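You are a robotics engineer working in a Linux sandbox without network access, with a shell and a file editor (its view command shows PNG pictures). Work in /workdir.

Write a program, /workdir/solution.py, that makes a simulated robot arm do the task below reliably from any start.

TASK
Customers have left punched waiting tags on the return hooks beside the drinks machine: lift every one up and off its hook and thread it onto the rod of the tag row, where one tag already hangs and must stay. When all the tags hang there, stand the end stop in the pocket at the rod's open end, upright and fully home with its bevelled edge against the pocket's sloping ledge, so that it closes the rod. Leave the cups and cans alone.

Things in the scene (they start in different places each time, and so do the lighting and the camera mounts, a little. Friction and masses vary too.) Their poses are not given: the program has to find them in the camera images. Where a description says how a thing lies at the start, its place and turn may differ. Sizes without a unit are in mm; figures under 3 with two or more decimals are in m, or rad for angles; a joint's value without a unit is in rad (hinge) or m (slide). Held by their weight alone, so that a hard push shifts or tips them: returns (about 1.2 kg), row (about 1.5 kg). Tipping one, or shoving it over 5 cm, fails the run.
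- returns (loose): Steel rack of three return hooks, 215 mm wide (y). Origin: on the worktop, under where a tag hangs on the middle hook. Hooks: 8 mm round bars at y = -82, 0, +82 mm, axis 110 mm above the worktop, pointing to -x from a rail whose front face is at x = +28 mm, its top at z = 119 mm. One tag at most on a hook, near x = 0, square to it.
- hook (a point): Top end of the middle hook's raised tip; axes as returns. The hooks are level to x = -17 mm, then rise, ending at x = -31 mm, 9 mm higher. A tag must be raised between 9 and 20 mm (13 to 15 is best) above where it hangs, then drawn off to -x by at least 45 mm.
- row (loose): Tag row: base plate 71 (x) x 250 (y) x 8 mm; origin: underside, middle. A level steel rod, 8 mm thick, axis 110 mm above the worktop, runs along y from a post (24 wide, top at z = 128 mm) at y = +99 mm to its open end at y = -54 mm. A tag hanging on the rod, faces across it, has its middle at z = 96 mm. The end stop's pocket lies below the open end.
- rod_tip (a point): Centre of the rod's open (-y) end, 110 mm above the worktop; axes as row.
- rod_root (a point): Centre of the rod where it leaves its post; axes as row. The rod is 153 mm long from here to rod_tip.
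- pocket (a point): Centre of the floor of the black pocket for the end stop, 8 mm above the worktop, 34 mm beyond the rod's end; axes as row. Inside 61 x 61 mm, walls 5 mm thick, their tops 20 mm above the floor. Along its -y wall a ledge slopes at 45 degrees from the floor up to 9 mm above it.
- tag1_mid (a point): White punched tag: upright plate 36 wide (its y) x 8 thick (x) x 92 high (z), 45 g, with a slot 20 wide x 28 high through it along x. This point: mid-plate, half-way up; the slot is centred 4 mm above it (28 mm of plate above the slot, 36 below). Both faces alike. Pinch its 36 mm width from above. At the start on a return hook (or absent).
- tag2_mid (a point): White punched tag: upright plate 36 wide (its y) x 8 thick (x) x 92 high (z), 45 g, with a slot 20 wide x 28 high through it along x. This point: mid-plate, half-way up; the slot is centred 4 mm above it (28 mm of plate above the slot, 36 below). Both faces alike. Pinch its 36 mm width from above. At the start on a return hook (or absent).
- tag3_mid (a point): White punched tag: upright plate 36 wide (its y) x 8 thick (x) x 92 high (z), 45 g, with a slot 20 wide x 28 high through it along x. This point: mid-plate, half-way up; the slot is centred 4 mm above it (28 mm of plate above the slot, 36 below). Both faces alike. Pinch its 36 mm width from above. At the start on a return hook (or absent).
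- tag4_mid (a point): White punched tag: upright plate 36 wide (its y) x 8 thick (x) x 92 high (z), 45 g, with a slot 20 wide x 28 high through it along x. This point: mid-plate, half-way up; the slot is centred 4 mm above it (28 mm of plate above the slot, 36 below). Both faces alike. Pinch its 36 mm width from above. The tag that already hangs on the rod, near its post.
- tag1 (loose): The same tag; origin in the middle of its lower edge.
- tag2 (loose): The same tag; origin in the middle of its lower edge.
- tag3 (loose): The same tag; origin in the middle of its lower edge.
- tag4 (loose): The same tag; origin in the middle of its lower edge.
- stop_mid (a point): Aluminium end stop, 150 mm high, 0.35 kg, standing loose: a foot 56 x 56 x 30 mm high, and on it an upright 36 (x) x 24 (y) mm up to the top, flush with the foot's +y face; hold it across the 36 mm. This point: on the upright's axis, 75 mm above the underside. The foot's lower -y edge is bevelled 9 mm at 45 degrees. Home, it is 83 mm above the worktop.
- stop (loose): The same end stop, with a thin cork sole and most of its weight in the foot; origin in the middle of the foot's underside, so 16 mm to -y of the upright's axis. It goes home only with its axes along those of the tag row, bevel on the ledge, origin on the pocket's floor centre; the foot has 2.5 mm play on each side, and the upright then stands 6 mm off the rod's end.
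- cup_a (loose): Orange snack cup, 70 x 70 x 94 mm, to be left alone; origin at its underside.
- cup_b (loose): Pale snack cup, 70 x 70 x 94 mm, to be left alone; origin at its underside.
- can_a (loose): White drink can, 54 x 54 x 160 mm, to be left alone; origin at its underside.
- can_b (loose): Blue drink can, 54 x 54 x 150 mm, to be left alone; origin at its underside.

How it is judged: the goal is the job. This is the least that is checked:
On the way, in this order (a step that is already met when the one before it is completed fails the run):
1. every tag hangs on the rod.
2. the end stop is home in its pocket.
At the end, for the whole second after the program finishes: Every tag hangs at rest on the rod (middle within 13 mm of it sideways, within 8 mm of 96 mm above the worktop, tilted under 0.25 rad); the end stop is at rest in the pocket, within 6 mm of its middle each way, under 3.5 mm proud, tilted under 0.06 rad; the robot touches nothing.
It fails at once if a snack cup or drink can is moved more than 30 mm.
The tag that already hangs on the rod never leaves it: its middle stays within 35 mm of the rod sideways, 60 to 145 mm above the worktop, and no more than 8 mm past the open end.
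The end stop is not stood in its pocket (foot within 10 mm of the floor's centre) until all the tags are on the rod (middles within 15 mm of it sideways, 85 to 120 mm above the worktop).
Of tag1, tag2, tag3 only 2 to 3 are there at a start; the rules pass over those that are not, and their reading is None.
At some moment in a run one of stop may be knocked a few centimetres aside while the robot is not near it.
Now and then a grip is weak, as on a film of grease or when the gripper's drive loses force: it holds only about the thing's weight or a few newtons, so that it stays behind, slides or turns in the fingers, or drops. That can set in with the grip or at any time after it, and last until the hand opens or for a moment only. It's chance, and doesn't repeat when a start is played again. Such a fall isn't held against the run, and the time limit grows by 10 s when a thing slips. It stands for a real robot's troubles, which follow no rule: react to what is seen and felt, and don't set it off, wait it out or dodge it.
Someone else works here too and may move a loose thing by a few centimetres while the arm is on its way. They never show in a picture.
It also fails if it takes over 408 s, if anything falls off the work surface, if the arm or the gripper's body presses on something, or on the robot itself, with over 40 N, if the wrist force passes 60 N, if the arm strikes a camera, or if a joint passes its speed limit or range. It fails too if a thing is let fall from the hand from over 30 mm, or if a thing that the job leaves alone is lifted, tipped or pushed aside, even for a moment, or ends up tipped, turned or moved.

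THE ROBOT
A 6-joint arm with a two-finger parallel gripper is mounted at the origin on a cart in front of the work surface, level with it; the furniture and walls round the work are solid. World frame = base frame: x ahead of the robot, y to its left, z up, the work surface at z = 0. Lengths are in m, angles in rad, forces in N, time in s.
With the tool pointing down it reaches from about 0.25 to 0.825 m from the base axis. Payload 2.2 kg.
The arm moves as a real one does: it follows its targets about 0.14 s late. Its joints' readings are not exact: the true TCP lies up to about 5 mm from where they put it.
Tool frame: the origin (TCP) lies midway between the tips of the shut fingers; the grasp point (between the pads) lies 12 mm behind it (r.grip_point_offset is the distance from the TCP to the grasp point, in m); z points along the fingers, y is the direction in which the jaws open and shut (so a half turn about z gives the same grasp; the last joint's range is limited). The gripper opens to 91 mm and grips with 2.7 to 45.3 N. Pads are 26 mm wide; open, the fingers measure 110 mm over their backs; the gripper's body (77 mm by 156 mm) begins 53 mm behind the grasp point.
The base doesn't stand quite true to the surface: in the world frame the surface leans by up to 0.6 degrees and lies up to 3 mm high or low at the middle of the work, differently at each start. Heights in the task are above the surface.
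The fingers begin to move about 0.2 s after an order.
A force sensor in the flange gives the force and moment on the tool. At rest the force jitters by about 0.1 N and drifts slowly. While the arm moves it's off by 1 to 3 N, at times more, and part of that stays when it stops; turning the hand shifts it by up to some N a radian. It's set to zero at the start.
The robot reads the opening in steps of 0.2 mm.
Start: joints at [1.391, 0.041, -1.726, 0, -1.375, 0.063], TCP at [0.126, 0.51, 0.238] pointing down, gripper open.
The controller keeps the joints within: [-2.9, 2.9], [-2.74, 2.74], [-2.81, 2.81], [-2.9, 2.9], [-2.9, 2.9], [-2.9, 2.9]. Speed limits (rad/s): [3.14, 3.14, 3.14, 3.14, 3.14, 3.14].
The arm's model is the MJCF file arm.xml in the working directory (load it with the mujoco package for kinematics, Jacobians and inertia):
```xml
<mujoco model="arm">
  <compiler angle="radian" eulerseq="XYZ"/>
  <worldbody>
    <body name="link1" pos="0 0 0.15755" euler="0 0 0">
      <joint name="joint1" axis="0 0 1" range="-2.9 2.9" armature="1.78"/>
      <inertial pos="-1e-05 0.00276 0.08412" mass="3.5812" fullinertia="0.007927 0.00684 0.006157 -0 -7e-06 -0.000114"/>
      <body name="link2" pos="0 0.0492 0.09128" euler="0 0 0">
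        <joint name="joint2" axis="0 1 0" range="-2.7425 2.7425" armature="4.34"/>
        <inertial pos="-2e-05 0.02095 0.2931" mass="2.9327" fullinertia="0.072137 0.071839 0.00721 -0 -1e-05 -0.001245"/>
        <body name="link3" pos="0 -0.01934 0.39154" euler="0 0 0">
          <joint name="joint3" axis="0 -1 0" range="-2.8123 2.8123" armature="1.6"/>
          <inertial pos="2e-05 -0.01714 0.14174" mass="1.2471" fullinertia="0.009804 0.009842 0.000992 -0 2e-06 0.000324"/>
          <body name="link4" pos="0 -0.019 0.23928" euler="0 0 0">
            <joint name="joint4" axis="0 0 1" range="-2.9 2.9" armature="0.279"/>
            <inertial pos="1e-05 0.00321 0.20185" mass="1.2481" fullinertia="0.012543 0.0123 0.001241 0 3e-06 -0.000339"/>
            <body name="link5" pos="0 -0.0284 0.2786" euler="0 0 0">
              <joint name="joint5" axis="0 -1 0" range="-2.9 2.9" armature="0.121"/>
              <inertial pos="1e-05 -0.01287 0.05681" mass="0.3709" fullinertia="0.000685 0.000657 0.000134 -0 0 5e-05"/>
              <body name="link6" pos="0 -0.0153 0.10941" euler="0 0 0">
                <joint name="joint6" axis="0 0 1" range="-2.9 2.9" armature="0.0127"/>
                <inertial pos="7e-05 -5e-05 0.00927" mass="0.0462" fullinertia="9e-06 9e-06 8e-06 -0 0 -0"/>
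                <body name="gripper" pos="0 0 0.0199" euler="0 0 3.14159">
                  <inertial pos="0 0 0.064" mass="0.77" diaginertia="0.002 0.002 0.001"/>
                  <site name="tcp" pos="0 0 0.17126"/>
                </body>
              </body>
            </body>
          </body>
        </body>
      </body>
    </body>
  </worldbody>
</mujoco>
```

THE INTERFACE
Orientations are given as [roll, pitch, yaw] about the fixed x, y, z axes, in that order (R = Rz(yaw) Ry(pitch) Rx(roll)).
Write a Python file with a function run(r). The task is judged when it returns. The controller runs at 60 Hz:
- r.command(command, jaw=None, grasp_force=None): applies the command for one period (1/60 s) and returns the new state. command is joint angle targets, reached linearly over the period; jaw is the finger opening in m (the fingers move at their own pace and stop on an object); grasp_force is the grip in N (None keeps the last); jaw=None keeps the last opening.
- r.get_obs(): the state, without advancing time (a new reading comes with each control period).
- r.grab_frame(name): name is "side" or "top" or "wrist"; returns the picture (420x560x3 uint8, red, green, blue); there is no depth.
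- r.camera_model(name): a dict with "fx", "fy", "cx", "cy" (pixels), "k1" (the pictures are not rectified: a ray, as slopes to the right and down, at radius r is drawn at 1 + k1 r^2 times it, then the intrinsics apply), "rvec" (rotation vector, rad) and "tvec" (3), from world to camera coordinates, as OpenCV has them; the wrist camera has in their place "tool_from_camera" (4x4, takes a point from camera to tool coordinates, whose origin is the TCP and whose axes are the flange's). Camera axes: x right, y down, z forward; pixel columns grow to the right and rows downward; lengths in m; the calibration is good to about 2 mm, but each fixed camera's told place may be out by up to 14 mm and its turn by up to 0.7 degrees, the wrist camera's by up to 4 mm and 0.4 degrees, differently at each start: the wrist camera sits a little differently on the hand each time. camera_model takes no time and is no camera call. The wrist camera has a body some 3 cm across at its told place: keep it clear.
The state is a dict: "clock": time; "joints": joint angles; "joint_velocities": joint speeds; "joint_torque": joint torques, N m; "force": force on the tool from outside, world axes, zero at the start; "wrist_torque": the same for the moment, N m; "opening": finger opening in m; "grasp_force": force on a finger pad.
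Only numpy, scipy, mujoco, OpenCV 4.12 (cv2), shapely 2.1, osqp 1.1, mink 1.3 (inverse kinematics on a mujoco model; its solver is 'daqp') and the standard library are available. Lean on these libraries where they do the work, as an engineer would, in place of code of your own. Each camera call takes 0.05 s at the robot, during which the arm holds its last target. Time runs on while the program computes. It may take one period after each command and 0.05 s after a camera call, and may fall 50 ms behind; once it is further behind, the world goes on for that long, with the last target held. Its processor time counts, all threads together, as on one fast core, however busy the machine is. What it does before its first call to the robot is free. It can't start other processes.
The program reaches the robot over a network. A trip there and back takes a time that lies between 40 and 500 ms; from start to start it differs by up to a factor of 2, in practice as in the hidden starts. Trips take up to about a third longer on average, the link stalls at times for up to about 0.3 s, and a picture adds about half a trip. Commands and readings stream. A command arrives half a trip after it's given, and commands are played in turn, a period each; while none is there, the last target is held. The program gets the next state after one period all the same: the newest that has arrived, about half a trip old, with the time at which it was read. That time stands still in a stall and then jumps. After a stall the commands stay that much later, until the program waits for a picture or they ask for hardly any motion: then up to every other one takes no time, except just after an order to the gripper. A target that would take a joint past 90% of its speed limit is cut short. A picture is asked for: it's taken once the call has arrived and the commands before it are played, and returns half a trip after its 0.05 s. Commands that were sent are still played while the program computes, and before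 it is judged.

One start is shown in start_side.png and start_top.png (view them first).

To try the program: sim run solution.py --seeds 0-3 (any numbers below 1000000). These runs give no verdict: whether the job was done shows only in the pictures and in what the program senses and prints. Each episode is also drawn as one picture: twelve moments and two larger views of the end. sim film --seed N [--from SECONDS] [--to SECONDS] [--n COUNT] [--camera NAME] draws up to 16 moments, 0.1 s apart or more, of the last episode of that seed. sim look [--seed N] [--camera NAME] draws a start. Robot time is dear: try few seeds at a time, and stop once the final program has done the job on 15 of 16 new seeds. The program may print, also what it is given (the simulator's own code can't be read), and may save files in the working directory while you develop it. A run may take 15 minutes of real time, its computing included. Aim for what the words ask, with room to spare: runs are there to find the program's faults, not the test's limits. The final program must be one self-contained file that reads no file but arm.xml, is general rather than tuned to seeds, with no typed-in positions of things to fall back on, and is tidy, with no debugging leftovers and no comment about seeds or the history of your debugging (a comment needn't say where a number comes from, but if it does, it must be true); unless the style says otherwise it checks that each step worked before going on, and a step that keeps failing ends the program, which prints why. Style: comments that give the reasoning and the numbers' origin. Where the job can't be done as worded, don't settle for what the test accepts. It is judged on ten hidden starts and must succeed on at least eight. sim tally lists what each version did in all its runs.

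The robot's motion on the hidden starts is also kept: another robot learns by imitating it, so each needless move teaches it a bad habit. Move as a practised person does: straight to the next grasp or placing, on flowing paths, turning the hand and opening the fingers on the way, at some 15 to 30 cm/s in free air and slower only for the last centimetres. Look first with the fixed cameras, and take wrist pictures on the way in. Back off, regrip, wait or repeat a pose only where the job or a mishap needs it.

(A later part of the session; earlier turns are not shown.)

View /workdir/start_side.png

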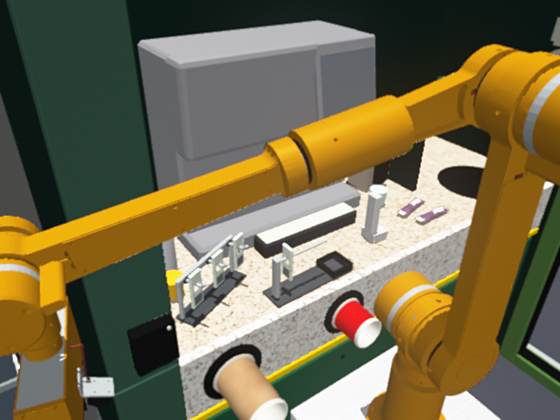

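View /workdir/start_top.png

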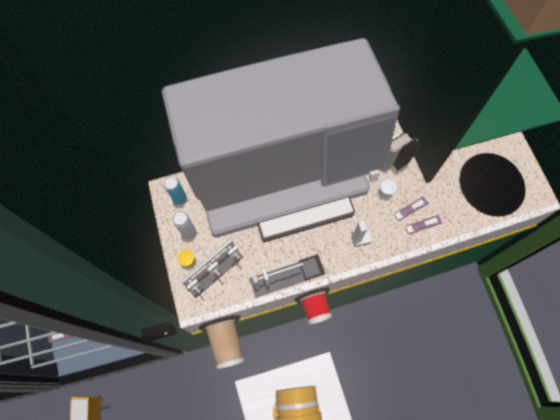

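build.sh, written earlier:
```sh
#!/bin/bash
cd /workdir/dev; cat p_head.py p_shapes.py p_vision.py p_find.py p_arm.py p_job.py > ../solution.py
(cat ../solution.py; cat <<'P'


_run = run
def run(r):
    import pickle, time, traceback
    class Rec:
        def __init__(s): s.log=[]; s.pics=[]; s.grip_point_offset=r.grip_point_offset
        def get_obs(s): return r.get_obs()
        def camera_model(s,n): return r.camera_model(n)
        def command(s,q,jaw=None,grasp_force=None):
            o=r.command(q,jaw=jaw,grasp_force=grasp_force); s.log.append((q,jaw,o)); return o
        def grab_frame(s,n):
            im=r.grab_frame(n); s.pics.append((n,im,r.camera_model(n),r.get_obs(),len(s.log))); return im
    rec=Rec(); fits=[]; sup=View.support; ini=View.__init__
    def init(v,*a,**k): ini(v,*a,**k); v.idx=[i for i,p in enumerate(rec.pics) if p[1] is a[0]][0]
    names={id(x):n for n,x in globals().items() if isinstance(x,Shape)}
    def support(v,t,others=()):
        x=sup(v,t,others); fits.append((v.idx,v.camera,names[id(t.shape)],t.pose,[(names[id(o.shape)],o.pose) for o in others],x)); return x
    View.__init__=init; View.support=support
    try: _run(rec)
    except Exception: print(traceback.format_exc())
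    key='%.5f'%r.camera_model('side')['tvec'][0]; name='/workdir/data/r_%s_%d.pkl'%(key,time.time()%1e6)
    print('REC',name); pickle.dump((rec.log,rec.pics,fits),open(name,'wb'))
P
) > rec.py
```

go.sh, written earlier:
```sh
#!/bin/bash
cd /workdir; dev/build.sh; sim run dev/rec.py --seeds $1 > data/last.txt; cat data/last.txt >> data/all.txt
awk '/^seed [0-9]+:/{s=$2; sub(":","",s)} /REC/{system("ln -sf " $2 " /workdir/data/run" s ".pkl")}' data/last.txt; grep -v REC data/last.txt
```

```bash
cd /workdir && sim film --seed 1013 --from 0 --to 30 --n 16 --camera top; cp $(ls -t pics/part_*_1013.png|head -1) pics/a.png; cat dev/go.sh dev/build.sh; wc -l dev/p_*.py
```

View /workdir/pics/a.png

```bash
cd /workdir && sed -n 1,520p solution.py
```

```bash
cd /workdir && sed -n 521,1000p solution.py
```

```bash
cd /workdir && sed -n 1001,1400p solution.py
```

```bash
cd /workdir && sed -n 1401,1800p solution.py
```

```text
picture: /workdir/pics/part_41_1013.png
#!/bin/bash
cd /workdir; dev/build.sh; sim run dev/rec.py --seeds $1 > data/last.txt; cat data/last.txt >> data/all.txt
awk '/^seed [0-9]+:/{s=$2; sub(":","",s)} /REC/{system("ln -sf " $2 " /workdir/data/run" s ".pkl")}' data/last.txt; grep -v REC data/last.txt
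#!/bin/bash
cd /workdir/dev; cat p_head.py p_shapes.py p_vision.py p_find.py p_arm.py p_job.py > full.py; grep -v "# DEV" full.py > ../solution.py
(cat full.py; cat <<'P'


_run = run
def run(r):
    import pickle, time, traceback
    class Rec:
        def __init__(s): s.log=[]; s.pics=[]; s.grip_point_offset=r.grip_point_offset
        def get_obs(s): return r.get_obs()
        def camera_model(s,n): return r.camera_model(n)
        def command(s,q,jaw=None,grasp_force=None):
            o=r.command(q,jaw=jaw,grasp_force=grasp_force); s.log.append((q,jaw,o)); return o
        def grab_frame(s,n):
            im=r.grab_frame(n); s.pics.append((n,im,r.camera_model(n),r.get_obs(),len(s.log))); return im
    rec=Rec(); fits=[]; sup=View.judge; ini=View.__init__
    def init(v,*a,**k): ini(v,*a,**k); v.idx=[i for i,p in enumerate(rec.pics) if p[1] is a[0]][0]
    names={id(x):n for n,x in globals().items() if isinstance(x,Shape)}
    def support(v,t,others=()):
        x=sup(v,t,others); fits.append((v.idx,v.camera,names[id(t.shape)],t.pose,[(names[id(o.shape)],o.pose) for o in others],(x.support,x.evidence))); return x
    View.__init__=init; View.judge=support
    try: _run(rec)
    except Exception: print(traceback.format_exc())
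    key='%.5f'%r.camera_model('side')['tvec'][0]; name='/workdir/data/r_%s_%d.pkl'%(key,time.time()%1e6)
    print('REC',name); pickle.dump((rec.log,rec.pics,fits),open(name,'wb'))
P
) > rec.py
  353 dev/p_arm.py
  198 dev/p_find.py
   99 dev/p_head.py
  767 dev/p_job.py
  109 dev/p_shapes.py
  202 dev/p_vision.py
 1728 total
```

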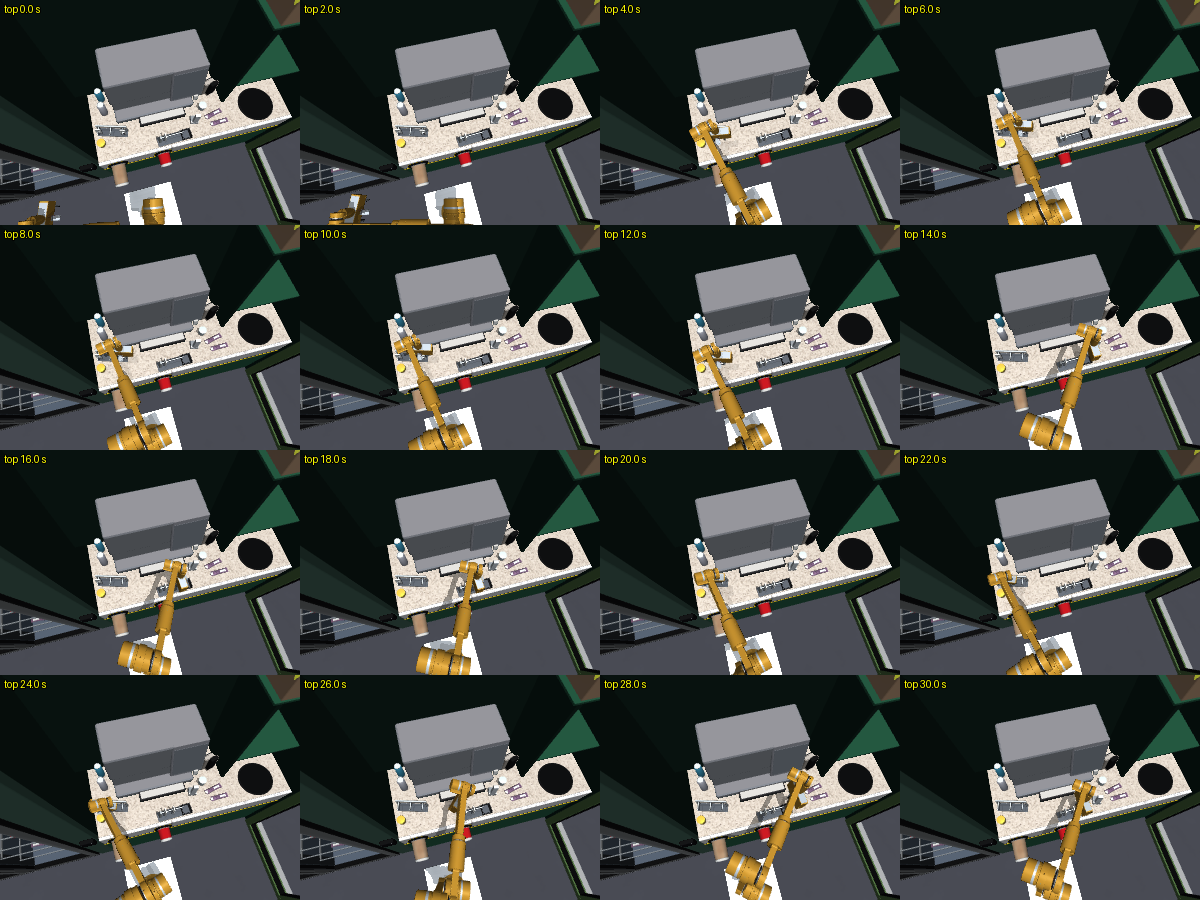

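```text
"""Move the waiting tags from the return hooks to the tag row, then close the rod with the stop.

The fixed cameras say roughly where the rack, the row and the stop are. Every grasp and every
placing is then aimed by wrist pictures, taken on the way in, in which the outline of a box model
of the thing is fitted to the picture's edges. What is held is measured in the same picture as its
target, so the errors of the joint readings and of the camera's mount largely cancel.

Lengths are in metres and angles in radians. Poses are 4x4 matrices.
"""
from collections import deque, namedtuple
from itertools import product

import cv2
import mujoco
import numpy as np
from scipy.spatial import KDTree
from scipy.spatial.transform import Rotation

MM = 0.001
cv2.setNumThreads(1)  # all threads' time is counted, so more of them gain nothing


class Failure(Exception):
    """A step that cannot be done, or keeps failing."""


class NoRoom(Failure):
    """No way of making a move keeps clear of the surroundings and within the joints' ranges."""


class Mishap(Exception):
    """A step went wrong in a way that another try may put right."""


# ---------------------------------------------------------------------------------------------
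# Poses
# ---------------------------------------------------------------------------------------------

def pose(xyz=(0, 0, 0), turn=(0, 0, 0)):
    """The pose with a given origin and rotation vector."""
    T = np.eye(4)
    T[:3, :3] = cv2.Rodrigues(np.asarray(turn, float))[0]
    T[:3, 3] = xyz
    return T


def shift(x=0.0, y=0.0, z=0.0):
    return pose((x, y, z))


def about_x(angle):
    return pose(turn=(angle, 0, 0))


def about_y(angle):
    return pose(turn=(0, angle, 0))


def about_z(angle):
    return pose(turn=(0, 0, angle))


def inv(T):
    return np.linalg.inv(T)


def apply(T, points):
    return np.asarray(points) @ T[:3, :3].T + T[:3, 3]


def yaw_of(T):
    return np.arctan2(T[1, 0], T[0, 0])


def tilt_of(T):
    return np.arccos(np.clip(T[2, 2], -1, 1))


def level(T):
    """The same place and heading, with no lean."""
    return pose(T[:3, 3], (0, 0, yaw_of(T)))


def at_height(T, z):
    return shift(z=z - T[2, 3]) @ T


def distance(A, B):
    return np.linalg.norm(A[:3, 3] - B[:3, 3])


def angle_between(A, B):
    return np.arccos(np.clip((np.trace(A[:3, :3].T @ B[:3, :3]) - 1) / 2, -1, 1))


def unit(v):
    return v / (np.linalg.norm(v, axis=-1, keepdims=True) + 1e-12)


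# ---------------------------------------------------------------------------------------------
# What the things look like. Sizes here are in mm. Those the task does not give (the rack's
# plate and legs, the post's depth, the tag's label, the rounding of edges, the fingers) were
# measured in wrist pictures.
# ---------------------------------------------------------------------------------------------

BLACK, DARK, METAL, WHITE, BACKGROUND = range(5)  # tones: they tell an edge's sign
Box = namedtuple("Box", "frame half radius tone creased", defaults=(False,))


def box(x, y, z, tone, radius=0.0, creased=False):
    """A box with rounded edges, from its extents along x, y and z.

    If creased, the edges between its lighter top and its sides count as outline too.
    """
    extents = np.sort(np.array([x, y, z], float)) * MM
    return Box(pose(extents.mean(1)), np.diff(extents)[:, 0] / 2, radius * MM, tone, creased)


def bar(start, end, radius):
    """A round steel bar with domed ends, from the centres of the domes."""
    start, end = np.array(start) * MM, np.array(end) * MM
    length = np.linalg.norm(end - start)
    frame = pose((start + end) / 2, Rotation.align_vectors(end - start, [1, 0, 0])[0].as_rotvec())
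    return Box(frame, np.array([length / 2, 0, 0]) + radius * MM, radius * MM, METAL)


class Shape:
    """A rigid set of boxes, with points along all their edges from which outlines are picked."""

    def __init__(self, boxes, spacing):
        self.boxes, self.spacing = boxes, spacing * MM
        self.frames = np.array([b.frame for b in boxes])
        self.halves = np.array([b.half for b in boxes])
        self.radii = np.array([b.radius for b in boxes])
        self.tones = np.array([b.tone for b in boxes])
        rows = []
        for index, b in enumerate(boxes):
            core, axes = b.half - b.radius, b.frame[:3, :3].T
            for i, sj, sk in product(range(3), (-1, 1), (-1, 1)):
                j, k = (i + 1) % 3, (i + 2) % 3
                count = max(1, round(2 * core[i] / self.spacing))
                middle = b.frame[:3, 3] + sj * core[j] * axes[j] + sk * core[k] * axes[k]
                for t in (2 * np.arange(count) + 1) / count - 1:
                    rows.append([*(middle + t * core[i] * axes[i]), *axes[i],
                                 *(sj * axes[j]), *(sk * axes[k]), index])
        rows = np.array(rows)
        self.points, self.along, self.face_a, self.face_b = np.split(rows[:, :12], 4, axis=1)
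        self.owner = rows[:, 12].astype(int)
        on_top = (self.face_a + self.face_b)[:, 2] > 0.5
        self.creased = on_top & np.array([b.creased for b in boxes])[self.owner]
        for b in boxes:  # there is no crease where another box stands on the edge
            above = apply(inv(b.frame), self.points + (0, 0, 2 * MM))
            self.creased &= (np.abs(above) > b.half).any(1)


HOOKS = (-82, 0, 82)
WIDTH = 0.036  # of a tag, and of the stop's upright, where the fingers pinch them
RACK = Shape([
    box((-8, 52), (-107.5, 107.5), (0, 6), DARK, 1),
    bar((33.5, -100.5, 113.5), (33.5, 100.5, 113.5), 5.5),
    *(bar((33.5, y, 8), (33.5, y, 110), 5.8) for y in (-100.5, 100.5)),
    *(bar((26, y, 110), (-17, y, 110), 4) for y in HOOKS),
    *(bar((-17, y, 110), (-27, y, 118), 4) for y in HOOKS),
], spacing=5)

ROW = Shape([
    box((-35.5, 35.5), (-125, 125), (0, 8), DARK, 1),
    box((-11.5, 11.5), (99, 112.5), (8, 128), METAL, 4.5),
    bar((0, 99, 110), (0, -50, 110), 4),
    *(box((30.8 * s, 35.5 * s), (-123.5, -52.5), (8, 28), BLACK, 0.5) for s in (-1, 1)),
    *(box((-35.5, 35.5), (-88 + 30.8 * s, -88 + 35.5 * s), (8, 28), BLACK, 0.5) for s in (-1, 1)),
    box((-30.5, 30.5), (-118.5, -109.5), (8, 8.5), BLACK),  # where the ledge meets the floor
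], spacing=5)

# A tag's frame is at the top of its slot, the point it hangs from.
TAG = Shape([
    box((-4, 4), (-18, 18), (0, 28), WHITE, 2),
    box((-4, 4), (-18, 18), (-64, -28), WHITE, 2),
    *(box((-4, 4), (10 * s, 18 * s), (-30, 2), WHITE, 2) for s in (-1, 1)),
    *(box((4 * s, 4.3 * s), (-13, 13), (-57.5, -34.3), DARK) for s in (-1, 1)),  # printed label
], spacing=3)

# As something in the way a tag counts as solid: what shows through a slot only misleads.
TAG_SLAB = Shape([box((-4.5, 4.5), (-18.5, 18.5), (-64, 28.5), WHITE)], spacing=50)

# From the hand the foot's side is only 6 pixels deep: without the crease it passes for the sole.
STOP = Shape([
    box((-28, 28), (-28, 28), (9, 30), METAL, 0.5, creased=True),
    box((-28, 28), (-19, 28), (0, 9), METAL, 0.5),
    box((-18, 18), (4, 28), (30, 150), METAL, 3),
], spacing=1.5)

# One finger in tool axes, its gripping face at y = 0.
PAD_BOX = box((-12, 12), (0, 3), (-42, -2), BLACK)
PAD = Shape([PAD_BOX], spacing=2)
FINGER = Shape([PAD_BOX, box((-13.5, 13.5), (3, 11), (-80, 0), METAL)], spacing=50)

Thing = namedtuple("Thing", "shape pose")


def solid(things):
    return [Thing(TAG_SLAB, t.pose) if t.shape is TAG else t for t in things]


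def fingers(tool, opening, shape=FINGER):
    return [Thing(shape, tool @ about_z(a) @ shift(y=opening / 2)) for a in (0, np.pi)]


# ---------------------------------------------------------------------------------------------
# Fitting outlines to pictures
# ---------------------------------------------------------------------------------------------

# Points of a thing's outline: in the world, in the picture, the outward normal in the picture,
# and what the edge should look like there.
Outline = namedtuple("Outline", "points pixels normals brighter on_background tone")

# Support is the share of the visible outline that lies on edges: it says whether a thing is there.
# Evidence is the length that does, less a charge for the length that does not: it picks among
# poses, of which the wrong ones often match a short piece of outline perfectly.
Fit = namedtuple("Fit", "pose support evidence")
PLAUSIBLE, CONVINCING = 0.4, 0.5  # supports: a thing in plain view gives 0.6 to 1


class View:
    """One picture with its camera, prepared for edge search."""

    def __init__(self, picture, model, camera, last_row=419):
        self.model, self.last_row = model, last_row
        self.camera, self.eye, self.from_world = camera, camera[:3, 3], inv(camera)
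        rgb = cv2.GaussianBlur(picture.astype(np.float32), (0, 0), 0.6)
        # The worktop is warm and the things are grey, in light and in shadow alike, so the
        # red/blue ratio shows them where brightness does not. The worktop's speckles are warmer
        # still, and an opening removes them.
        warmth = cv2.log((rgb[..., 0] + 8) / (rgb[..., 2] + 8))
        warmth = cv2.morphologyEx(warmth, cv2.MORPH_OPEN, np.ones((3, 3)))
        self.planes = cv2.merge([cv2.transform(rgb, np.full((1, 3), 1 / 3)), warmth])
        self._slopes = {}

    def pixels_of(self, x, y, z):
        """Pixels of points in camera coordinates."""
        m = self.model
        z = np.maximum(z, 0.01)
        a, b = x / z, y / z
        gain = 1 + float(m["k1"]) * np.minimum(a * a + b * b, 1.5)  # the lens model folds beyond
        return (float(m["fx"]) * a * gain + float(m["cx"]),
                float(m["fy"]) * b * gain + float(m["cy"]))

    def project(self, points):
        return np.stack(self.pixels_of(*np.moveaxis(apply(self.from_world, points), -1, 0)), -1)

    def shows(self, pixels):
        u, v = pixels[..., 0], pixels[..., 1]
        return (u > 3) & (u < 556) & (v > 3) & (v < self.last_row - 3)

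    def outline(self, thing, others=()):
        """The thing's outline as this camera sees it, less what is hidden or has no contrast."""
        shape, T = thing
        eye = apply(inv(T), self.eye)
        sight = eye - shape.points
        faces = sum((sight * face).sum(1) > 0 for face in (shape.face_a, shape.face_b))  # in view
        pick = np.flatnonzero((faces == 1) | ((faces == 2) & shape.creased))
        owner, crease = shape.owner[pick], faces[pick] == 2
        corner = unit(shape.face_a[pick] + shape.face_b[pick])
        out = unit(np.cross(shape.along[pick], sight[pick]))  # at a crease, towards the top face
        out *= np.sign(np.where(crease, out[:, 2], (out * corner).sum(1)))[:, None]
        rounding = np.where(crease[:, None], corner, out) * shape.radii[owner, None]
        points = apply(T, shape.points[pick] + rounding)
        along, out = shape.along[pick] @ T[:3, :3].T, out @ T[:3, :3].T

        # Follow the ray that passes a pixel outside each point to the first other box it meets.
        rays = points - self.eye
        rays += out * np.linalg.norm(rays, axis=1, keepdims=True) / self.model["fx"]
        everything = [thing, *solid(others)]
        frames = np.concatenate([t.pose @ t.shape.frames for t in everything])
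        halves = np.concatenate([t.shape.halves - 0.2 * t.shape.radii[:, None] for t in everything])
        tones = np.concatenate([t.shape.tones for t in everything])
        enter, leave = 0.0, np.inf
        for axis in range(3):
            start = ((self.eye - frames[:, :3, 3]) * frames[:, :3, axis]).sum(1)
            rate = 1 / (rays @ frames[:, :3, axis].T + 1e-12)
            middle, span = -start * rate, halves[:, axis] * np.abs(rate)
            enter, leave = np.maximum(enter, middle - span), np.minimum(leave, middle + span)
        enter[enter > leave] = np.inf
        enter[np.arange(len(pick)), owner] = np.inf
        depth = enter.min(1)
        tone = shape.tones[owner]
        behind = np.where(np.isfinite(depth), tones[enter.argmin(1)], BACKGROUND)
        behind[crease] = WHITE

        pixels = self.project(points)
        tangents = self.project(points + shape.spacing * along) - pixels
        normals = unit(tangents)[:, ::-1] * (1, -1)
        normals *= np.sign((normals * (self.project(points + MM * out) - pixels)).sum(1))[:, None]
        keep = (depth > 0.985) & (behind != tone) & self.shows(pixels)
        # Thin out foreshortened edges to about a point every two pixels (golden-ratio dither).
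        keep &= pick * 0.618 % 1 < np.linalg.norm(tangents, axis=1) / 2
        brighter = np.where(crease | (np.minimum(tone, behind) <= DARK), np.sign(behind - tone), 0)
        fields = points, pixels, normals, brighter, behind == BACKGROUND, tone
        return Outline(*(field[keep] for field in fields))

    @staticmethod
    def edge_strength(outline, brightness_step, warmth_step):
        """How well outward steps (a row per outline point) suit the edge expected; 1 is clear."""
        sign = outline.brighter[:, None].astype(np.float32)
        # An edge of unknown sign counts for less: speckles and shadows make such edges too.
        bright = np.where(sign == 0, 0.6 * np.abs(brightness_step), sign * brightness_step)
        warm = np.maximum(outline.on_background[:, None] * warmth_step, 0.6 * np.abs(warmth_step))
        warm = warm * (outline.tone[:, None] > DARK)  # the ratio is noise on dark parts
        return np.hypot(np.maximum(bright, 0) / 0.25, warm / 0.06)

    def edges_near(self, outline, reach):
        """Offsets (pixels, outward) and weights of the edges that cross each point's normal."""
        offsets = np.arange(-reach - 1.5, reach + 1.6, 0.5)
        spots = outline.pixels[:, None] + offsets[:, None] * outline.normals[:, None]
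        profile = cv2.remap(self.planes, spots.astype(np.float32), None, cv2.INTER_LINEAR,
                            borderMode=cv2.BORDER_REPLICATE)
        step = profile[:, 4:] - profile[:, :-4]
        # Scaled by the local peak rather than point by point, which would pull edges to the dark.
        peak = cv2.dilate(np.ascontiguousarray(profile[..., 0]), np.ones((1, 15)))[:, 2:-2]
        s = self.edge_strength(outline, step[..., 0] / (peak + 10), step[..., 1])
        before, here, after = s[:, :-2], s[:, 1:-1], s[:, 2:]
        is_peak = (here >= before) & (here > after) & (here > 0.25)
        vertex = 0.5 * (before - after) / np.minimum(before - 2 * here + after, -1e-6)
        return offsets[3:-3] + 0.5 * vertex * is_peak, np.minimum(here, 1) * is_peak

    def slopes(self, blur):
        """Brightness and warmth gradients at a coarse scale, in units of an edge's full step."""
        if blur not in self._slopes:
            planes = cv2.GaussianBlur(self.planes, (0, 0), blur)
            peak = cv2.dilate(np.ascontiguousarray(planes[..., 0]), np.ones((5, 5))) + 10
            gain = blur * np.sqrt(2 * np.pi) / 2
            (bx, wx), (by, wy) = (cv2.split(cv2.Sobel(planes, -1, *d, ksize=1, scale=gain))
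                                  for d in ((1, 0), (0, 1)))
            slopes = cv2.merge([bx / peak, by / peak, wx, wy])
            slopes[self.last_row:] = 0
            self._slopes[blur] = slopes
        return self._slopes[blur]

    def scan(self, thing, moves, blur, others=(), samples=70):
        """Coarse match (0 to 1) of the thing's outline after each of many translations."""
        outline = self.outline(thing, others)
        count = len(outline.points)
        if count < 8:
            return np.zeros(len(moves))
        pick = np.linspace(0, count - 1, min(count, samples)).astype(int)
        outline = Outline(*(field[pick] for field in outline))
        points = apply(self.from_world, outline.points).astype(np.float32)
        moves = (moves @ self.camera[:3, :3]).astype(np.float32)
        u, v = self.pixels_of(*(points[:, i, None] + moves[:, i] for i in range(3)))
        bx, by, wx, wy = cv2.split(cv2.remap(self.slopes(blur), u, v, cv2.INTER_NEAREST))
        nx, ny = outline.normals.T.astype(np.float32)[..., None]
        across = self.edge_strength(outline, bx * nx + by * ny, wx * nx + wy * ny)
        # Edges that run the wrong way count against the match, so that clutter scores low.
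        along = np.hypot((bx * ny - by * nx) / 0.25, (wx * ny - wy * nx) / 0.1)
        return np.minimum(across / (1 + along), 1).mean(0)

    def judge(self, thing, others=()):
        """How well the thing's outline lies on the picture's edges."""
        outline = self.outline(thing, others)
        if len(outline.points) < 8:
            return Fit(thing.pose, 0.0, 0.0)
        offsets, weights = self.edges_near(outline, 3)
        matches = (weights * np.exp(-0.5 * offsets ** 2)).max(1)
        crowd = KDTree(outline.pixels).query_ball_point(outline.pixels, 4, return_length=True)
        return Fit(thing.pose, matches.mean(), ((matches - 0.4) / crowd).sum())

    def refine(self, things, frame, sigma, others=(), reach=6):
        """The rigid motion that lays the things' outlines on the picture's edges.

        sigma says how far they may be off along and about the axes of frame. Each outline point
        is drawn to the edges near it, within a window that narrows as the fit settles.
        """
        prior = np.diag(1 / np.square(sigma))
        total, motion = np.zeros(6), np.eye(4)
        for windows in (np.geomspace(reach / 1.5, 1.5, 5), (1.5, 1.2, 1.0), (1.0, 0.8, 0.8)):
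            moved = [Thing(t.shape, motion @ t.pose) for t in things]
            parts = [self.outline(t, [*others, *moved[:i], *moved[i + 1:]])
                     for i, t in enumerate(moved)]
            outline = Outline(*map(np.concatenate, zip(*parts)))
            if len(outline.points) < 8:
                break
            offsets, weights = self.edges_near(outline, max(3, np.ceil(2 * windows[0])))
            axes, arms = frame[:3, :3].T, outline.points - (motion @ frame)[:3, 3]
            gradient = ((self.project(outline.points + 1e-5 * axes[:, None]) - outline.pixels)
                        * outline.normals).sum(2).T / 1e-5
            J = np.hstack([gradient, np.cross(arms @ axes.T, gradient)])
            step = np.zeros(6)
            for window in windows:
                pull = weights * np.exp(-0.5 * ((offsets - (J @ step)[:, None]) / window) ** 2)
                # Neighbouring points err together, so each is trusted to two windows only.
                trust = 1 / (pull.sum(1) + 0.2) / (2 * window) ** 2
                step = np.linalg.solve(J.T @ (J * (pull.sum(1) * trust)[:, None]) + prior,
                                       J.T @ ((pull * offsets).sum(1) * trust) - prior @ total)
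            total += step
            motion = frame @ pose(total[:3], total[3:]) @ inv(frame)
        return motion


def grid(*axes):
    return np.stack(np.meshgrid(*axes, indexing="ij"), -1).reshape(-1, len(axes))


def either_side(span, step):
    return step * np.arange(-round(span / step), round(span / step) + 1)


def fixed_view(picture, model):
    return View(picture, model, inv(pose(model["tvec"], model["rvec"])))


# ---------------------------------------------------------------------------------------------
# Finding the things
# ---------------------------------------------------------------------------------------------

# The room, measured in the pictures: the worktop's front edge, the foot of the drinks machine,
# and the wall on the left, which ends in a corner at the worktop's front edge.
FRONT_X, BACK_X, WALL_Y = 0.367, 0.63, 0.29

BAR_Z, BAR_RADIUS = 0.110, 0.004  # of the hooks and of the rod

# How far a standing thing may be from a coarse find, along and about its axes. The lean allows
# for the worktop's 0.6 degrees and the camera's 0.4.
STANDING = (0.01, 0.01, 0.004, 0.008, 0.008, 0.1)
ON_WORKTOP = (0.01, 0.01, 1e-4, 1e-4, 1e-4, 0.15)  # a fixed camera cannot tell height and lean
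JUST_SEEN = (0.002, 0.002, 0.001, 0.003, 0.003, 0.005)  # from the look before, a hand's breadth away


def settle(view, thing, sigma, others=(), reach=6):
    """Refine one thing's pose and say how well it then fits."""
    T = view.refine([thing], thing.pose, sigma, others, reach) @ thing.pose
    return view.judge(Thing(thing.shape, T), others)


def best_of(fits):
    return max(fits, key=lambda fit: fit.evidence)


def calibrate_wrist(picture, model, opening):
    """Where the wrist camera truly sits on the hand, from where it sees the two black pads."""
    told = np.array(model["tool_from_camera"])
    view = View(picture, model, told)
    moves = grid(*[either_side(0.006, 0.0015)] * 3)
    scores = sum(view.scan(pad, moves, 2) for pad in fingers(np.eye(4), opening, PAD))
    rough = pose(moves[scores.argmax()])
    hand = view.refine(fingers(rough, opening, PAD), rough @ told, [0.003] * 3 + [0.004] * 3) @ rough
    if min(view.judge(pad).support for pad in fingers(hand, opening, PAD)) < 0.5:
        raise Failure("the wrist camera does not see the finger pads where they should be")
    return inv(hand) @ told


def best_moves(view, shape, guesses, moves, blur, others=(), samples=70):
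    """Each guessed pose after the translation that suits it best, the best matches first."""
    rough = []
    for T in guesses:
        scores = view.scan(Thing(shape, T), moves, blur, others, samples)
        rough.append((scores.max(), pose(moves[scores.argmax()]) @ T))
    return [T for _, T in sorted(rough, key=lambda entry: -entry[0])]


def off_plates(spots, things):
    """Which spots are 20 mm clear of the base plates of any rack or row among the things."""
    free = np.ones(len(spots), bool)
    for shape, T in things:
        if shape in (RACK, ROW):
            plate = shape.boxes[0]
            free &= (np.abs(apply(inv(T @ plate.frame), spots)) > plate.half + 0.02)[:, :2].any(1)
    return free


def survey(top, shape, yaws, fixtures, count):
    """Fits of a shape at its likeliest places in the top picture, away from known fixtures."""
    xs = np.arange(FRONT_X + 0.01, BACK_X - 0.035, 0.006)  # nearer the machine the hand has no room
    ys = np.arange(-0.65, WALL_Y - 0.03, 0.006)
    spots, scores = [], []
    for strip in np.array_split(ys, 3):  # the outline changes too much to keep over a wider strip
        spots.append(grid(xs, strip, [0]))
        middle = spots[-1].mean(0)
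        guesses = (Thing(shape, pose(middle, (0, 0, yaw))) for yaw in yaws)
        scores.append([top.scan(guess, spots[-1] - middle, 1.5, samples=50) for guess in guesses])
    spots, scores = np.concatenate(spots), np.concatenate(scores, axis=1)
    scores *= off_plates(spots, fixtures)

    fits, nudges = [], grid(either_side(0.006, 0.003), either_side(0.024, 0.003), [0])
    for _ in range(count):
        turn, spot = np.unravel_index(scores.argmax(), scores.shape)
        scores[:, np.linalg.norm(spots - spots[spot], axis=1) < 0.04] = 0
        guesses = [pose(spots[spot], (0, 0, yaws[turn] + share * (yaws[1] - yaws[0])))
                   for share in (-0.33, 0, 0.33)]
        T = best_moves(top, shape, guesses, nudges @ guesses[1][:3, :3].T, 1, samples=150)[0]
        fits.append(settle(top, Thing(shape, T), ON_WORKTOP, reach=3))
    return fits


def find_things(top, side):
    """Fits of the rack, the row and the stop in the top picture."""
    yaws = either_side(0.72, 0.12)  # both fixtures face the robot, more or less
    row = best_of(survey(top, ROW, yaws, [], 3))  # first, because its black pocket is unmistakable
    rack = best_of(survey(top, RACK, yaws, [Thing(ROW, row.pose)], 3))
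    moves = grid(*[either_side(0.03, 0.003)] * 2, [0])  # the two cameras' errors may add up to this

    def with_side_view(fit):
        """From above a cup or a can looks much like the stop; from the side it does not."""
        T = best_moves(side, STOP, [fit.pose], moves, 1.5)[0]
        return fit.support + settle(side, Thing(STOP, T), ON_WORKTOP, reach=3).support

    fixtures = [Thing(ROW, row.pose), Thing(RACK, rack.pose)]
    stops = survey(top, STOP, np.arange(12) * np.pi / 6, fixtures, 5)
    return rack, row, max(stops, key=with_side_view)


def find_standing(view, thing, others, span, turn, turn_step):
    """A standing thing in a wrist picture, within span and turn of where it was thought to be."""
    guesses = [level(thing.pose) @ about_z(angle) for angle in either_side(turn, turn_step)]
    moves = grid(*[either_side(span, 0.004)] * 2, [0])
    moves = moves[np.linalg.norm(moves, axis=1) < span]
    moves = moves[off_plates(moves + thing.pose[:3, 3], others)]
    rough = best_moves(view, thing.shape, guesses, moves, 2.5, others)[:len(guesses) // 3]
    return best_of(settle(view, Thing(thing.shape, T), STANDING, others, reach=9) for T in rough)
```

```text
def find_stop(view, guess, others, span):
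    """The stop standing within span of a guess, whichever way it has been turned."""
    fit = find_standing(view, Thing(STOP, guess), others, span, np.pi, np.pi / 18)
    # Its foot is square, so the coarse search may have picked the wrong quarter turn.
    return best_of(settle(view, Thing(STOP, fit.pose @ about_z(quarters * np.pi / 2)), STANDING, others)
                   for quarters in range(4))


def lying(place):
    """A tag flat on the worktop, its middle at a place and its top end towards the place's x.

    Both faces are alike, so its own x axis is taken to point down.
    """
    return place @ shift(0.018, 0, 0.004) @ about_y(np.pi / 2)


def find_lying(view, place, span):
    """A tag that lies on the worktop within span of a place, perhaps with one end on a base plate.

    Hidden parts count against a fit here, or any scrap of clutter might pass for half a tag.
    """
    guesses = [lying(place @ about_z(angle)) for angle in np.arange(36) * np.pi / 18]
    moves = grid(either_side(span, 0.003), either_side(span, 0.003), [0])
    moves = moves[np.abs(place[0, 3] + moves[:, 0] - (FRONT_X + BACK_X) / 2) < (BACK_X - FRONT_X) / 2]
    fit = best_of(settle(view, Thing(TAG, T), (0.004, 0.005, 0.005, 0.1, 0.005, 0.005))
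                  for T in best_moves(view, TAG, guesses, moves, 1.5, samples=40)[:6])
    propped = settle(view, Thing(TAG, fit.pose), (0.006, 0.004, 0.004, 0.03, 0.1, 0.1))
    return propped if propped.support > fit.support + 0.08 else fit


def find_in_pocket(view, home, others):
    """The stop in its pocket but not home, or tilted with an edge of its foot on the rim."""
    moves = grid(either_side(0.021, 0.003), either_side(0.021, 0.003), [0])
    guesses = [home @ pose((0, 0, 0.028 * np.abs(tilts).sum()), (*tilts, 0))
               for tilts in product(either_side(0.45, 0.15), repeat=2)]
    return best_of(settle(view, Thing(STOP, T), (0.004, 0.004, 0.004, 0.07, 0.07, 0.04), others)
                   for T in [home, *best_moves(view, STOP, guesses, moves, 2.5, others)[:5]])


def hanging(bar_frame, tilt=0.0):
    """A tag at rest on a bar that runs along x.

    One that hangs off centre tilts until its centre of mass, 18.5 mm under the top of the slot,
    is below the bar; the slot leaves it 6 mm either way.
    """
    aside = np.clip(-0.0185 * np.tan(tilt), -0.006, 0.006)
    return bar_frame @ about_x(tilt) @ shift(0, aside, BAR_RADIUS)


def find_hanging(view, bar_frame, others, span):
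    """A tag that hangs on a bar, within span along it of the frame's origin."""
    moves = either_side(span, 0.002)[:, None] * bar_frame[:3, 0]
    guesses = [hanging(bar_frame, tilt) for tilt in either_side(0.33, 0.055)]
    # In the hand's shadow the coarse search can miss it, so the expected pose is tried as well.
    return best_of(settle(view, Thing(TAG, T), (0.004, 0.002, 0.001, 0.03, 0.015, 0.04), others)
                   for T in [hanging(bar_frame), *best_moves(view, TAG, guesses, moves, 2, others)[:2]])


def find_held(view, tool, thing, others, earlier=None):
    """The thing in the fingers, which may have slid between the pads or turned about their axis.

    For a close-up, earlier is the support that the given pose had in the look just before.
    """
    pivot = tool @ shift(z=-0.02)  # the middle of the pads

    def turned(angle):
        return pivot @ about_y(angle) @ inv(pivot) @ thing.pose

    def fit(T, slack=1.0):
        sigma = slack * np.array((0.004, 0.001, 0.004, 0.005, 0.04, 0.02))
        T = view.refine([Thing(thing.shape, T)], pivot, sigma, others) @ T
        return view.judge(Thing(thing.shape, T), others)

    # A close-up hides much of it among misleading edges, so the look before is the better measure
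    # unless the fit has worsened since. Another pose is believed only if it fits clearly better.
    if earlier is None:
        best = best_of(fit(turned(angle), 0.7) for angle in (0, -0.03, 0.03))
    else:
        best = fit(thing.pose, 0.15)
    if best.support < min(0.8, (earlier or 1) - 0.05):
        moves = grid(either_side(0.012, 0.002), [0], np.arange(-0.016, 0.04, 0.002)) @ tool[:3, :3].T
        rough = best_moves(view, thing.shape, map(turned, either_side(0.84, 0.07)), moves, 3, others)
        slipped = best_of(map(fit, [thing.pose, *rough[:4]]))
        if slipped.support > best.support + 0.15:
            return slipped
    return best


# ---------------------------------------------------------------------------------------------
# Paths and clearance
# ---------------------------------------------------------------------------------------------

RATE = 60
DOWN = about_x(np.pi)  # tool pointing down, its x axis (the camera's side) along the world's
FAST, BRISK, GENTLE, SLOW = 0.27, 0.2, 0.12, 0.05  # m/s, from free air to the last centimetre
TURN_RATE = 1.7  # rad/s: the base's turn may add to the hand's, and the joints' limit is 3.14
ROOMY = 0.008  # clearance wanted: the 5 mm by which the TCP may be off, and 3 for the survey

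# A point on a path, the speed at which it is approached, and the seconds over which the corner
# there is rounded. The path passes a corner at about 0.1 * blend * (change of velocity).
Via = namedtuple("Via", "pose speed blend", defaults=(FAST, 0.5))

# The fixed furniture, in mm, triangulated from wrist pictures.
WORKTOP = box((1000 * FRONT_X, 900), (-1100, 300), (-300, 0), DARK)
FURNITURE = [
    box((1000 * FRONT_X, 900), (1000 * WALL_Y, 900), (-300, 900), DARK),  # wall
    box((607, 900), (-715, -695), (0, 900), DARK),  # partition on the right
    box((563, 640), (-395, -62), (0, 56), DARK),  # drip tray
    box((630, 900), (-475, 105), (0, 60), DARK),  # the machine's plinth
    box((645, 900), (-475, 105), (290, 520), DARK),  # its overhang
    Box(pose((0.647, -0.372, 0.387), (0, 0.15, 0)), np.array([30, 104, 118]) * MM, 0, DARK),  # panel
    box((581, 605), (-447, -414), (247, 290), DARK),  # the lever under the panel
]

# The hand in tool axes, in mm: body, the bracket on its back, camera, neck. The task gives the
# overall 77 x 156 and where the body begins; the rest is from side pictures.
HAND = [
    box((-22, 22), (-78, 78), (-150, -64), DARK),
    box((-57, -22), (-25, 25), (-105, -58), DARK),
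    box((58, 96), (-14, 24), (-171, -133), DARK),
    box((-25, 25), (-25, 25), (-270, -150), DARK),
]


def to_coordinates(T):
    """Position, yaw and lean of a tool pose.

    The last joint cannot pass a half turn, so the yaw is counted from the arm's own bearing.
    """
    axis = np.array([T[1, 2], -T[0, 2], 0])
    lean = unit(axis) * np.arccos(np.clip(-T[2, 2], -1, 1))
    bearing = np.arctan2(T[1, 3], T[0, 3])
    yaw = bearing + yaw_of(about_z(-bearing) @ pose(turn=-lean) @ T)
    return np.array([*T[:3, 3], yaw, *lean[:2]])


def to_pose(c):
    return pose(c[:3], (c[4], c[5], 0)) @ about_z(c[3]) @ DOWN


def between(A, B, share):
    return to_pose((1 - share) * to_coordinates(A) + share * to_coordinates(B))


def blended_path(start, vias, rate=RATE):
    """Tool poses at the given rate: straight legs whose changes of velocity are all eased."""
    points = np.array([to_coordinates(T) for T in (start, *(via.pose for via in vias))])
    legs = np.diff(points, axis=0)
    durations = np.max([np.linalg.norm(legs[:, :3], axis=1) / [via.speed for via in vias],
                        np.linalg.norm(legs[:, 3:] * (1, 2, 2), axis=1) / TURN_RATE,
                        np.full(len(legs), 0.02)], axis=0)
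    changes = np.diff(legs / durations[:, None], axis=0, prepend=0, append=0)
    # Starting and stopping take longer the faster the leg: about 1 m/s^2 at the peak.
    first, last = (np.clip(np.linalg.norm(changes[i] * (1, 1, 1, 0.15, 0.2, 0.2)) / 0.6, 0.2, 0.5)
                   for i in (0, -1))
    blends = np.array([first, *(via.blend for via in vias[:-1]), last])
    corners = np.r_[0, np.cumsum(durations)]
    times = np.arange((corners - blends / 2).min(), (corners + blends / 2).max() + 1 / rate, 1 / rate)
    u = (times[1:, None] - corners) / blends + 0.5
    eased = np.clip(u, 0, 1)
    ramps = blends * (eased ** 3 - eased ** 4 / 2 + np.maximum(u - 1, 0))
    return [to_pose(c) for c in points[0] + ramps @ changes]


def quaternion(T):
    quat = np.zeros(4)
    mujoco.mju_mat2Quat(quat, T[:3, :3].flatten())
    return quat


class Kinematics:
    """The arm's MuJoCo model, with the hand, the furniture and the things added for clearance."""

    def __init__(self):
        spec = mujoco.MjSpec.from_file("arm.xml")
        arm_part, finger_part = 1, 2  # contact bits

        def add(body, boxes, **contact):
            # As meshes: with a margin, MuJoCo's box-against-box test reports false overlaps.
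            for b in boxes:
                corners = apply(b.frame, grid(*[(-1, 1)] * 3) * b.half)
                mesh = spec.add_mesh(name=f"box{len(spec.meshes)}", uservert=corners.ravel())
                body.add_geom(type=mujoco.mjtGeom.mjGEOM_MESH, meshname=mesh.name, margin=ROOMY,
                              mass=0, **contact)

        def add_link(name, start, end, radius, **contact):
            spec.body(name).add_geom(type=mujoco.mjtGeom.mjGEOM_CYLINDER, fromto=[*start, *end],
                                     size=[radius, 0, 0], margin=ROOMY, **contact)

        moving, standing = dict(contype=arm_part, conaffinity=0), dict(contype=0, conaffinity=3)
        tool = spec.body("gripper").add_body(pos=spec.site("tcp").pos)
        add(tool, HAND, **moving)
        for name in ("left", "right"):
            add(tool.add_body(name=name), [box((-13.5, 13.5), (-5, 5), (-64, 0), DARK)],
                contype=finger_part, conaffinity=0)
        add(tool.add_body(name="carried"), STOP.boxes, contype=finger_part, conaffinity=0)
        # Forearm and wrist housing as measured in side pictures; shoulder and upper arm generously.
        add_link("link4", (0, 0, 0), (0, 0, 0.31), 0.035, **moving)
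        add_link("link5", (0, -0.03, 0), (0, 0.097, 0), 0.031, **moving)
        add_link("link1", (0, 0, -0.15), (0, 0, 0.17), 0.09, **standing)
        add_link("link2", (0, 0.02, 0), (0, 0.02, 0.3), 0.06, **standing)
        add(spec.worldbody, FURNITURE, **standing)
        add(spec.worldbody, [WORKTOP], contype=0, conaffinity=arm_part)  # fingers may come close
        self.slots = [RACK, ROW, STOP] + [TAG] * 4
        for shape in self.slots:
            add(spec.worldbody.add_body(mocap=True), shape.boxes, **standing)
        self.model = spec.compile()
        self.data = mujoco.MjData(self.model)
        self.is_thing = self.model.body_mocapid[self.model.geom_bodyid] >= 0

    def forward(self, q):
        self.data.qpos[:] = q
        mujoco.mj_kinematics(self.model, self.data)
        T = np.eye(4)
        T[:3, :3], T[:3, 3] = self.data.site_xmat[0].reshape(3, 3), self.data.site_xpos[0]
        return T

    def inverse(self, T, q=None):
        """Joints for a tool pose, by Newton steps from q or else from the elbow-up posture.

        None if the pose is out of reach or takes a joint to the end of its range.
        """
        if q is None:
            bearing = np.arctan2(T[1, 3], T[0, 3])
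            q = np.array([bearing, 0.1, -1.9, 0, -1.2, bearing - to_coordinates(T)[3]])
        J = np.zeros((6, 6))
        for _ in range(20):
            now = self.forward(q)
            error = np.concatenate([T[:3, 3] - now[:3, 3],
                                    cv2.Rodrigues(T[:3, :3] @ now[:3, :3].T)[0].ravel()])
            mujoco.mj_comPos(self.model, self.data)
            mujoco.mj_jacSite(self.model, self.data, J[:3], J[3:], 0)
            step = np.linalg.solve(J, error)
            size = np.abs(step).max()
            q = q + step * min(1, 0.5 / (size + 1e-9))
            if size < 0.003:  # what remains after such a step is of the order of its square
                return q if (np.abs(q) < self.model.jnt_range[:, 1] - 0.04).all() else None
        return None

    def clearance(self, poses, opening, things, q=None, carried=shift(z=-5)):
        """The least gap, up to ROOMY, between arm and surroundings over a run of tool poses.

        carried is the stop's pose in tool axes. What is not wanted is put 5 m out of the way.
        """
        body = self.model.body("carried")
        body.pos, body.quat = carried[:3, 3], quaternion(carried)
        for name, side in (("left", 1), ("right", -1)):
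            self.model.body(name).pos[1] = side * (opening / 2 + 0.005)
        self.data.mocap_pos[:] = (0, 0, -5)
        free = list(self.slots)
        for shape, T in things:
            slot = free.index(shape)
            free[slot] = None
            self.data.mocap_pos[slot], self.data.mocap_quat[slot] = T[:3, 3], quaternion(T)
        least = ROOMY
        for T in poses:
            q = self.inverse(T, q)
            if q is None:
                return -1.0
            self.forward(q)
            mujoco.mj_collision(self.model, self.data)
            if self.data.ncon:
                # The things are measured from the hand itself, so they need 4 mm less allowance.
                contacts = self.data.contact
                least = min(least, (contacts.dist + 0.004 * self.is_thing[contacts.geom].any(1)).min())
        return least


def roomiest(options, clearance, what, least=0.001):
    """The first option with all the clearance wanted, or else the one that has most."""
    best, most = None, least
    for option in options:
        gap = clearance(option)
        if gap >= ROOMY:
            return option
        if gap > most:
            best, most = option, gap + 0.001  # a later option must gain a millimetre to win
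    if best is None:
        raise NoRoom(f"no room to {what}")
    return best


# ---------------------------------------------------------------------------------------------
# Driving the arm
# ---------------------------------------------------------------------------------------------

# A joint that reverses sticks until its servo has built up the torque to beat friction, which
# bends a short move by up to 4 mm. Fitted to the joints' responses: friction as the servo error
# that balances it (rad, of which 85% is used), and the time in which the integrator takes over.
FRICTION = 0.85 * np.array([2.6, 4.8, 6.5, 5.2, 5.0, 1.6]) * 1e-3
INTEGRAL_TIME = 0.23
LIGHTEST_GRIP = 2.7  # N: the least the gripper gives
WEAK_GRIP = 7  # N: under half of the least that is ordered for lifting


class Arm:
    def __init__(self, r, kinematics):
        self.r, self.kinematics = r, kinematics
        self.state = r.get_obs()
        self.target = np.array(self.state["joints"])
        self.jaw = self.state["opening"]
        self.held = None  # the thing in the fingers, its pose in tool axes
        self.lost = None  # a thing that left them before its time, and its pose in the world then
        self.just_gripped = False  # whether the next move is the first with a new grip
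        self.trail = []  # the targets of the latest move
        self.heading = np.zeros(6)  # which way each joint last turned, -1 to 1
        self.integrated = np.zeros(6)  # how much of that the servo's integrator has taken up

    @property
    def tool(self):
        """Where the tool was last sent."""
        return self.kinematics.forward(self.target)

    def step(self, q, jaw=None, force=None):
        """Send one target, with a fading nudge for each joint that has reversed."""
        self.heading = np.clip(self.heading + (q - self.target) / 2e-4, -1, 1)
        self.integrated += (self.heading - self.integrated) / (INTEGRAL_TIME * RATE)
        nudge = FRICTION * (self.heading - self.integrated)
        self.state = self.r.command(q + nudge, jaw=jaw, grasp_force=force)
        self.target = q
        self.jaw = jaw or self.jaw

    def move(self, *vias, jaw=None, grip=None, guard=None):
        """Follow a path. The fingers go to jaw on the way, and shut with grip N as it ends.

        If the force changes by guard N the hand goes back the way it came and Mishap is raised.
        """
        targets = [self.target]
        for T in blended_path(self.tool, vias):
            targets.append(self.kinematics.inverse(T, targets[-1]))
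            if targets[-1] is None:
                raise NoRoom("a path leaves the arm's reach")
        haste = np.abs(np.diff(targets, axis=0)).max() * RATE / 2.5  # 80% of the speed limit
        count = int(len(targets) * max(1, haste))
        targets = resample(targets, np.linspace(0, len(targets) - 1, count))[1:]

        rest, readings = np.array(self.state["force"]), deque([self.state], maxlen=7)
        jaw_at = 0 if grip else min(20, len(targets) - 1)  # after a release: once clear of the thing
        start, lifting, self.just_gripped = self.tool, self.just_gripped, False
        self.trail = [self.target]
        for i, q in enumerate(targets):
            # The fingers start 0.2 s after an order, so the order goes out before the path ends.
            if grip and i == max(0, len(targets) - 8):
                self.step(q, 0.0, grip)
            else:
                self.step(q, jaw if i == jaw_at else None)
            self.trail.append(q)
            self.check_held(targets[i:])
            if self.state["clock"] > readings[-1]["clock"]:
                readings.append(self.state)
            if len(readings) < readings.maxlen:
                continue
            # Medians, because a stall of the link jerks the arm and rings the sensors briefly.
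            force = np.median([s["force"] for s in readings], axis=0)
            if guard and np.linalg.norm(force - rest) > guard:
                self.retrace(jaw)
                raise Mishap("the hand met something in its way")
            # Within 18 mm of where it was taken, a tag is still over the level part of its hook.
            if (lifting and self.held and distance(self.tool, start) < 0.018
                    and np.median([s["grasp_force"] for s in readings]) < WEAK_GRIP):
                self.put_back()

    def put_back(self):
        """Set down a thing that has only just been taken up, because the grip has gone weak.

        It may have slid down, and the grip may return, so it is held lightly enough to slide back.
        """
        self.step(self.target, 0.0, LIGHTEST_GRIP)
        self.wait(0.15)  # the fingers' delay, less the slow start of the move
        self.retrace()
        self.lost = Thing(self.held.shape, self.tool @ self.held.pose)
        self.release(self.jaw + 0.02)
        raise Mishap("the grip was weak")

    def retrace(self, jaw=None):
        """Go back to where the latest move began, reaching its pace within a quarter second."""
        pace = np.minimum(np.arange(1, len(self.trail) + 8) / 15, 1)
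        for q in resample(self.trail[::-1], np.cumsum(pace)):
            self.step(q, jaw)
        self.check_held()

    def check_held(self, ahead=()):
        """Raise Mishap if the fingers have shut on air, after slowing down along the path ahead."""
        if self.held and self.state["opening"] < 0.018:  # nothing held is under 24 mm
            tool = self.kinematics.forward(self.state["joints"])
            self.lost, self.held = Thing(self.held.shape, tool @ self.held.pose), None
            if len(ahead):
                for q in resample(ahead, np.cumsum(np.linspace(1, 0, 15))):
                    self.step(q)
            raise Mishap("the fingers lost what they held")

    def close_while_moving(self, goal, force):
        """Shut the fingers lightly to the usual width in step with a short move, then grip."""
        start, opening = self.tool, self.jaw
        for share in np.linspace(0, 1, round(0.7 * RATE)):
            self.step(self.kinematics.inverse(between(start, goal, share), self.target),
                      opening + share * (WIDTH - opening), LIGHTEST_GRIP)
        self.wait(0.15)
        self.step(self.target, 0.0, force)

    def wait(self, seconds, until=lambda state: False):
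        for _ in range(round(seconds * RATE)):
            if until(self.state):
                return True
            self.step(self.target)
        return False

    def has_gripped(self, width):
        """Wait for the closing fingers and say whether they press flat on a thing of this width.

        A flat grip on a tag reads 35.8 to 36.0 mm; one wedged askew between the pads reads 38.
        """
        def signs(state):
            return state["opening"] < width + 0.0007, state["grasp_force"] > WEAK_GRIP

        self.jaw, self.just_gripped = width, True
        self.wait(2, lambda state: any(signs(state)))
        # The other sign follows within 0.2 s, or 0.5 s if the link stalls.
        return self.wait(0.6, lambda state: all(signs(state))) and self.state["opening"] > width - 0.002

    def release(self, jaw):
        self.held = None
        opening = self.state["opening"]
        self.step(self.target, jaw)
        if not self.wait(3, lambda s: s["opening"] > min(opening + 0.001, jaw - 0.002)):
            raise Failure("the fingers do not open")

    def picture(self):
        """A wrist picture with the tool's pose, once the arm has caught up with its target."""
        self.wait(0.25)  # the arm lags like two stages of 0.07 s: this leaves about half a mm
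        self.integrated = self.heading.copy()  # a nudge must not stand while the target is held
        self.step(self.target)
        picture = self.r.grab_frame("wrist")
        self.state = self.r.get_obs()
        self.check_held()
        return picture, self.kinematics.forward(self.state["joints"])


def resample(targets, positions):
    index = np.arange(len(targets))
    return np.column_stack([np.interp(positions, index, column) for column in np.transpose(targets)])
# ---------------------------------------------------------------------------------------------
# Grasps
# ---------------------------------------------------------------------------------------------

TAG_JAW, WIDEST_JAW = 0.058, 0.09  # the usual opening leaves 11 mm on each side of a tag

# A way of taking hold of something: the pose to look from, the two vias down to the thing, the
# fingers' opening, the thing's pose in tool axes once gripped, its width between the fingers, and,
# if the hand is to move while they close, where to.
Grasp = namedtuple("Grasp", "hover approach jaw held width closed_at", defaults=(None,))


def backed(tool, by):
    """The tool drawn back along its fingers."""
    return tool @ shift(z=-by)


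def pinch(bar_frame, tag, roll, lean):
    """A grasp of a hanging tag, the hand rolled about the bar and leaning back along it.

    If the tag does not hang in line with the hand, one pad meets a top corner and turns it.
    """
    x, y = (inv(bar_frame) @ tag)[:2, 3]
    # A rolled hand holds the top 23 mm only, which keeps its body further from the wall.
    depth = 0.008 if abs(roll) < 0.25 else -0.005  # of the fingertips, below the top of the slot
    grip = about_y(-lean) @ shift(z=-depth) @ DOWN
    turned = hanging(bar_frame @ shift(x), roll)
    corners = apply(inv(turned) @ tag, [(0, -WIDTH / 2, 0.028), (0, WIDTH / 2, 0.028)])
    jut = np.abs(corners[:, 1]).max() - WIDTH / 2  # how far a pad has to push its corner
    if jut < 0.003:
        tool = bar_frame @ shift(x, y, BAR_RADIUS) @ about_x(roll) @ grip
        start, closed_at = tool, None
    else:
        # The corner rises as it is pushed in, by about 0.75 mm per mm on its arc round the bar. It
        # would wedge rather than slide up the pad, so the hand starts low and rises with it.
        tool = closed_at = turned @ grip
        start = backed(tool, -0.75 * jut)
    # The hand slows down 14 mm over the tag's top, which is 28 mm above the slot.
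    approach = [Via(backed(tool, depth + 0.042), BRISK, 0.3), Via(start, GENTLE)]
```

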